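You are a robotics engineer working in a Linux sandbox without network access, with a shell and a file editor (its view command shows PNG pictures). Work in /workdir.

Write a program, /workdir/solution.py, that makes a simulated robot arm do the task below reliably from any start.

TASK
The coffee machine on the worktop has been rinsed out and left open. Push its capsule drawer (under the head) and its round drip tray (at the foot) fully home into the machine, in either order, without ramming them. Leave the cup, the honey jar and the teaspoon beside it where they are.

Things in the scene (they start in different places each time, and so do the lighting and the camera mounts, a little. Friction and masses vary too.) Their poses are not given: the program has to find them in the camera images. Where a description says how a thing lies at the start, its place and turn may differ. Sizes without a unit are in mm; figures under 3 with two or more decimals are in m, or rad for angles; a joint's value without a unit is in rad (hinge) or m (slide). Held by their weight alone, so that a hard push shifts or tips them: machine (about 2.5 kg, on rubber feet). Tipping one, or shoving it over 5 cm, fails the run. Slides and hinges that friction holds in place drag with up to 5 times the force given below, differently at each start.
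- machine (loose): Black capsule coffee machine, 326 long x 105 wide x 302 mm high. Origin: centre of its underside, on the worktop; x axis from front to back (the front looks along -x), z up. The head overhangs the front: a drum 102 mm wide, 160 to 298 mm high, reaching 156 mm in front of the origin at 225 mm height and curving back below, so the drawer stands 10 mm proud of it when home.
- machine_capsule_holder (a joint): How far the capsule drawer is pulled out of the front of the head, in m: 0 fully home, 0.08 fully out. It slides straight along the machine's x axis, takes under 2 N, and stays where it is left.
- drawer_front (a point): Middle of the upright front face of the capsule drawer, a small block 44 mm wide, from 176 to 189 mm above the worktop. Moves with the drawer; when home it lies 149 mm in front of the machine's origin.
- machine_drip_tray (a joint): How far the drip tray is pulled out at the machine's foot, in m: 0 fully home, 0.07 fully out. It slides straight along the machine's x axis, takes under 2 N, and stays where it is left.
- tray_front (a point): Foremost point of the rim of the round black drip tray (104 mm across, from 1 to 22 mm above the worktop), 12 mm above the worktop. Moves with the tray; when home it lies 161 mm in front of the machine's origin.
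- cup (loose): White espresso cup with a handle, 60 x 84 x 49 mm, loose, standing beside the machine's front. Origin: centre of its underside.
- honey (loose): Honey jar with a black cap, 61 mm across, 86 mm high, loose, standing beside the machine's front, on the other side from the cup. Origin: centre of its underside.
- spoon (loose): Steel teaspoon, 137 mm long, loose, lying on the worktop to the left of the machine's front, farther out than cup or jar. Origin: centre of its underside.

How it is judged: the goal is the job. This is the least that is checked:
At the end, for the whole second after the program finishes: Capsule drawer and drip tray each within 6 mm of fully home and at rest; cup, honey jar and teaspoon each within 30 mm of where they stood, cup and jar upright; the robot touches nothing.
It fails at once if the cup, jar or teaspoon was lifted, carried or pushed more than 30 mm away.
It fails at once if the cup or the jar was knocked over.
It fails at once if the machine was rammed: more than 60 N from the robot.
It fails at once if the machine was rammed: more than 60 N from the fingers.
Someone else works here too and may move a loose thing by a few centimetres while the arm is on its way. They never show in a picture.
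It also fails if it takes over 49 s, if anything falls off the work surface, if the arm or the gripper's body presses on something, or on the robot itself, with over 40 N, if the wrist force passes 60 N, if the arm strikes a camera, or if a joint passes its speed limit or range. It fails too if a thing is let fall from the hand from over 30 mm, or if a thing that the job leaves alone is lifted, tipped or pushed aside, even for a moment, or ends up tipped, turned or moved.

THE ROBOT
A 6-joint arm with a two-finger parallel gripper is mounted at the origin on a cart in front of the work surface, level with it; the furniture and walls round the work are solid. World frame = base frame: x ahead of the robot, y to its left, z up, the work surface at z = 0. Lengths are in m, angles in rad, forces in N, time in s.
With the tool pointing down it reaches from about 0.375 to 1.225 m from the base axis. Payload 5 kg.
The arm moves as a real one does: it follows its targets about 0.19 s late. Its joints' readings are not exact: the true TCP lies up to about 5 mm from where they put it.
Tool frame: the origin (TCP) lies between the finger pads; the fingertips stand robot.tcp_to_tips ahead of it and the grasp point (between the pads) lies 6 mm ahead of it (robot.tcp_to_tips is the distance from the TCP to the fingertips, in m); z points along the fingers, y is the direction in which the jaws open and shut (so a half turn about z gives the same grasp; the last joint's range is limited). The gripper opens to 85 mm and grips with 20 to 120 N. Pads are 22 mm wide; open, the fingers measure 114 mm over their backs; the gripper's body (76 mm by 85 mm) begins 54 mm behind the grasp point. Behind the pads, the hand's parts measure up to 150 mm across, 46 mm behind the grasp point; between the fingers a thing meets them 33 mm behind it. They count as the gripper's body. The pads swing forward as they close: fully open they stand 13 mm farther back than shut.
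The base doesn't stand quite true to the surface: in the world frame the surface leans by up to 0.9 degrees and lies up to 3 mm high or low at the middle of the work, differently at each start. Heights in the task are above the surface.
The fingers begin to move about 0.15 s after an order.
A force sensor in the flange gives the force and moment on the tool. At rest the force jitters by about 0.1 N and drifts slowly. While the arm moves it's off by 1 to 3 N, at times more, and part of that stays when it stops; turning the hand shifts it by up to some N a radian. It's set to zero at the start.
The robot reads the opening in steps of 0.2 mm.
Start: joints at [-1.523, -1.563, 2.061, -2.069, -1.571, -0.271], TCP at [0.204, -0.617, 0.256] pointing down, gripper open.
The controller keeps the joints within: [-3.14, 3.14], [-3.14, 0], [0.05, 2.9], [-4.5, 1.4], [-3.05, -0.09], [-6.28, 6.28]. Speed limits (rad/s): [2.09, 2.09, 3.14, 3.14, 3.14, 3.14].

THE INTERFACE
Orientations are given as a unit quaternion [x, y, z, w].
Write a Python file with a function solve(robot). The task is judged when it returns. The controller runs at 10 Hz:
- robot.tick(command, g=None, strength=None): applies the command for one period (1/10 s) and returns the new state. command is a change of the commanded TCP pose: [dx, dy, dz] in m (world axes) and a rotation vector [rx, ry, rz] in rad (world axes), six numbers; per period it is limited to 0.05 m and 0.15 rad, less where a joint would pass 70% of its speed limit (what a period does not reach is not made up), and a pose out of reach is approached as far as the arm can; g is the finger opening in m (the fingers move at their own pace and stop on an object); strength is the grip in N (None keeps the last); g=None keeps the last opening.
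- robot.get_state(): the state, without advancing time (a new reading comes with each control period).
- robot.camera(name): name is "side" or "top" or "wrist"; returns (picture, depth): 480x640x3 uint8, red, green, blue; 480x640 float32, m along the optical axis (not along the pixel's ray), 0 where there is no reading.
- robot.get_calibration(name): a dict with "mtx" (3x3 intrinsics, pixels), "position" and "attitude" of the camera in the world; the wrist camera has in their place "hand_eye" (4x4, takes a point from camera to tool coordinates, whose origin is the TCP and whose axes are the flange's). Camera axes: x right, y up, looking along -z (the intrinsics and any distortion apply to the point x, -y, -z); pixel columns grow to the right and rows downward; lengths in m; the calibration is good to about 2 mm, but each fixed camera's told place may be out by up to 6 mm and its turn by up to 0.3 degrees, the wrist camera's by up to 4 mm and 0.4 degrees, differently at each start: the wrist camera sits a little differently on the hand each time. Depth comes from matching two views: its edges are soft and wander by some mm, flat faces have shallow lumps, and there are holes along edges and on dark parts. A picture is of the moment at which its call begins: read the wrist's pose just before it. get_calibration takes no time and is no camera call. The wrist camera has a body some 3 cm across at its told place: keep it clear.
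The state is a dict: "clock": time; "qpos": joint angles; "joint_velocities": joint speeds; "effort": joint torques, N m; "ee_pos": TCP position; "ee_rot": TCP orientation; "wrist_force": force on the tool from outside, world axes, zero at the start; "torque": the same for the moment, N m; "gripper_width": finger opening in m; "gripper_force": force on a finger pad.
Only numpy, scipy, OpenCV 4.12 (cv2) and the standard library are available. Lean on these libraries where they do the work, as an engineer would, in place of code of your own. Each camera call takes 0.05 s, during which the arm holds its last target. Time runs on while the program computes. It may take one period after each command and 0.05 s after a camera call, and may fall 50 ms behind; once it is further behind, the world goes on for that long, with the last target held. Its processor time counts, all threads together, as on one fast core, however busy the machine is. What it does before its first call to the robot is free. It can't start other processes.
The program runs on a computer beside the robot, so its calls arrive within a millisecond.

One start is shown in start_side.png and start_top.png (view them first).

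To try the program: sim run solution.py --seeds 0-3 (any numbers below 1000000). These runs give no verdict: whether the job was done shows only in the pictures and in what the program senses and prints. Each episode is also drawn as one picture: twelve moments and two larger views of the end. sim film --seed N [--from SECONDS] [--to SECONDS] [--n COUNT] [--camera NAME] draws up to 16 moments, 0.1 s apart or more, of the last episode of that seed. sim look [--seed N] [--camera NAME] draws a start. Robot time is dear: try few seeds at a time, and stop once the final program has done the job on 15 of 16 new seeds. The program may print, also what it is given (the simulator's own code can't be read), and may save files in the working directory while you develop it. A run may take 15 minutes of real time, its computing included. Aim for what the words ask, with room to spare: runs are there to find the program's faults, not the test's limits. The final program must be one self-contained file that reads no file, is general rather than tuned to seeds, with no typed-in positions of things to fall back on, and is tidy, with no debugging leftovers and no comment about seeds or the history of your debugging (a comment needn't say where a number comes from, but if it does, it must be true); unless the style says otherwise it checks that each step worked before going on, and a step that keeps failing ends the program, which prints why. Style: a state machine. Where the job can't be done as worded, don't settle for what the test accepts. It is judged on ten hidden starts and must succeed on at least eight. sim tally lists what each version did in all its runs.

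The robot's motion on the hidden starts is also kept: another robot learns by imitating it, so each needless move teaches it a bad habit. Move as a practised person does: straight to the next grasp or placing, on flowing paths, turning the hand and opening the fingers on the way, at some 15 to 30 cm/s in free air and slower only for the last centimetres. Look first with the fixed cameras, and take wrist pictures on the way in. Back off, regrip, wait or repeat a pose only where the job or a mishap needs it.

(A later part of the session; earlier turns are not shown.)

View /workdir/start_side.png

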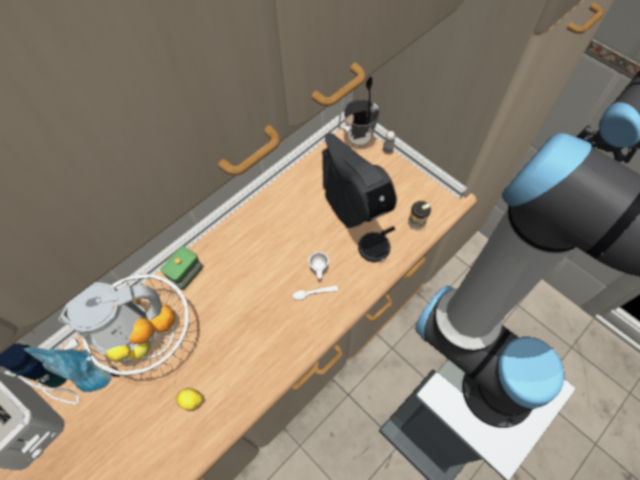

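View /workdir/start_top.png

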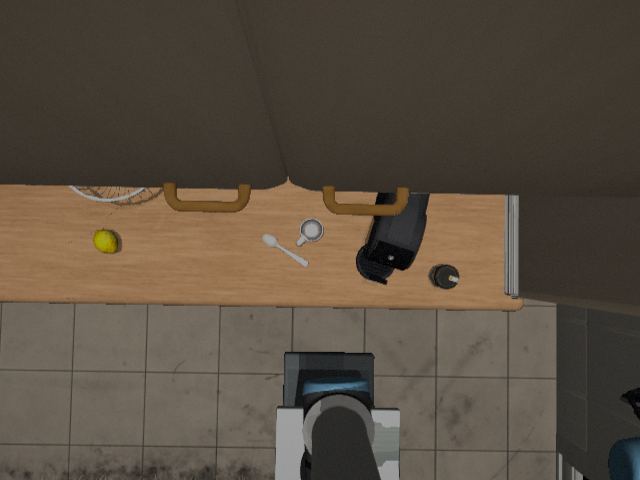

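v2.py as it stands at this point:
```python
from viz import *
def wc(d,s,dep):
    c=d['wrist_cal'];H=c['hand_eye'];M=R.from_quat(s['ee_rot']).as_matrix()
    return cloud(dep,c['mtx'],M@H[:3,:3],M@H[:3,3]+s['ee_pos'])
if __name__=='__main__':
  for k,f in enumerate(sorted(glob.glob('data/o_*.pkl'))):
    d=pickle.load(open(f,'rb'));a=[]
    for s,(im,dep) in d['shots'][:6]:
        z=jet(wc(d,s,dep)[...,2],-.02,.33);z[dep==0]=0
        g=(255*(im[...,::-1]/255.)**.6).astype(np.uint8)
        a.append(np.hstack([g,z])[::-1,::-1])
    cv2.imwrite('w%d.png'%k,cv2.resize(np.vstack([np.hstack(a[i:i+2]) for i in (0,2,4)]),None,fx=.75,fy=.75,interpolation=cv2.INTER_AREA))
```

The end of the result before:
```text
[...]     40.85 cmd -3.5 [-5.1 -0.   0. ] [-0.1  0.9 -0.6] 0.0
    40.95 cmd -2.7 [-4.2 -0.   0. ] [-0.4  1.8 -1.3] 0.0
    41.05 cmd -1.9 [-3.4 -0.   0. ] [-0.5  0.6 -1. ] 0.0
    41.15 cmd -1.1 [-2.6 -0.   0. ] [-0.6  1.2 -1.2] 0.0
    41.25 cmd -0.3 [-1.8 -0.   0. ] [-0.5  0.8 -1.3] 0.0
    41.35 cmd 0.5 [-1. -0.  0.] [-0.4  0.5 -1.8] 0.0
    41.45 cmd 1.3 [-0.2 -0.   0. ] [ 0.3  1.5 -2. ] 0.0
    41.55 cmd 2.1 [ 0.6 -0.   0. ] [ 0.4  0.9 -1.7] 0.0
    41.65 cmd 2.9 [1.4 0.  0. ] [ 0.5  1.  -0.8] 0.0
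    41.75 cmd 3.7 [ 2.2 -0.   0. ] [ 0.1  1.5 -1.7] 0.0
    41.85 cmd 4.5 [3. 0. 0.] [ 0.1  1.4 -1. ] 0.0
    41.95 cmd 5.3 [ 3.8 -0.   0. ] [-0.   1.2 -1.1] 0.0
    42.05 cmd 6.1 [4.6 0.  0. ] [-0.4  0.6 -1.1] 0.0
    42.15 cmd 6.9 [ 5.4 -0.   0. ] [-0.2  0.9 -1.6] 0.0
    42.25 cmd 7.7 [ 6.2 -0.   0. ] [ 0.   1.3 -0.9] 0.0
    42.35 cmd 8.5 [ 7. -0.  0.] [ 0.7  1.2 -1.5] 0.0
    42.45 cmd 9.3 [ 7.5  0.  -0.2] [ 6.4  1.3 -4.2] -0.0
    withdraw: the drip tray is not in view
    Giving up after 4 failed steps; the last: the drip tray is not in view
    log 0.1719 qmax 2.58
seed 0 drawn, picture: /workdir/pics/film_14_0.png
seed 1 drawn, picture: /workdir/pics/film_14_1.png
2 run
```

```bash
cd /workdir; cat > v5.py <<'E'
from v2 import *
import sys
rows=[]
for k in sys.argv[1:]:
    d=pickle.load(open('data/r_%s.pkl'%k,'rb'))
    rows.append(np.hstack([(255*(im[::-1,::-1,::-1]/255.)**.6).astype(np.uint8) for s,(im,dep) in d['shots'][:4]]))
cv2.imwrite('a.png',cv2.resize(np.vstack(rows),None,fx=.75,fy=.75,interpolation=cv2.INTER_AREA))
E
python3 v5.py 0.1382 0.1719
python3 - <<'E'
import pickle,glob,cv2,numpy as np
o=[]
for f in sorted(glob.glob('data/[so]_*')):
    d=pickle.load(open(f,'rb'));o.append(cv2.addWeighted(d['side'][0],.5,d['side2'][0],.5,0)[110:350,220:480,::-1])
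cv2.imwrite('b.png',cv2.resize(np.vstack([np.hstack(o[:3]),np.hstack(o[3:])]),None,fx=2,fy=2))
E
```

View /workdir/a.png

View /workdir/b.png

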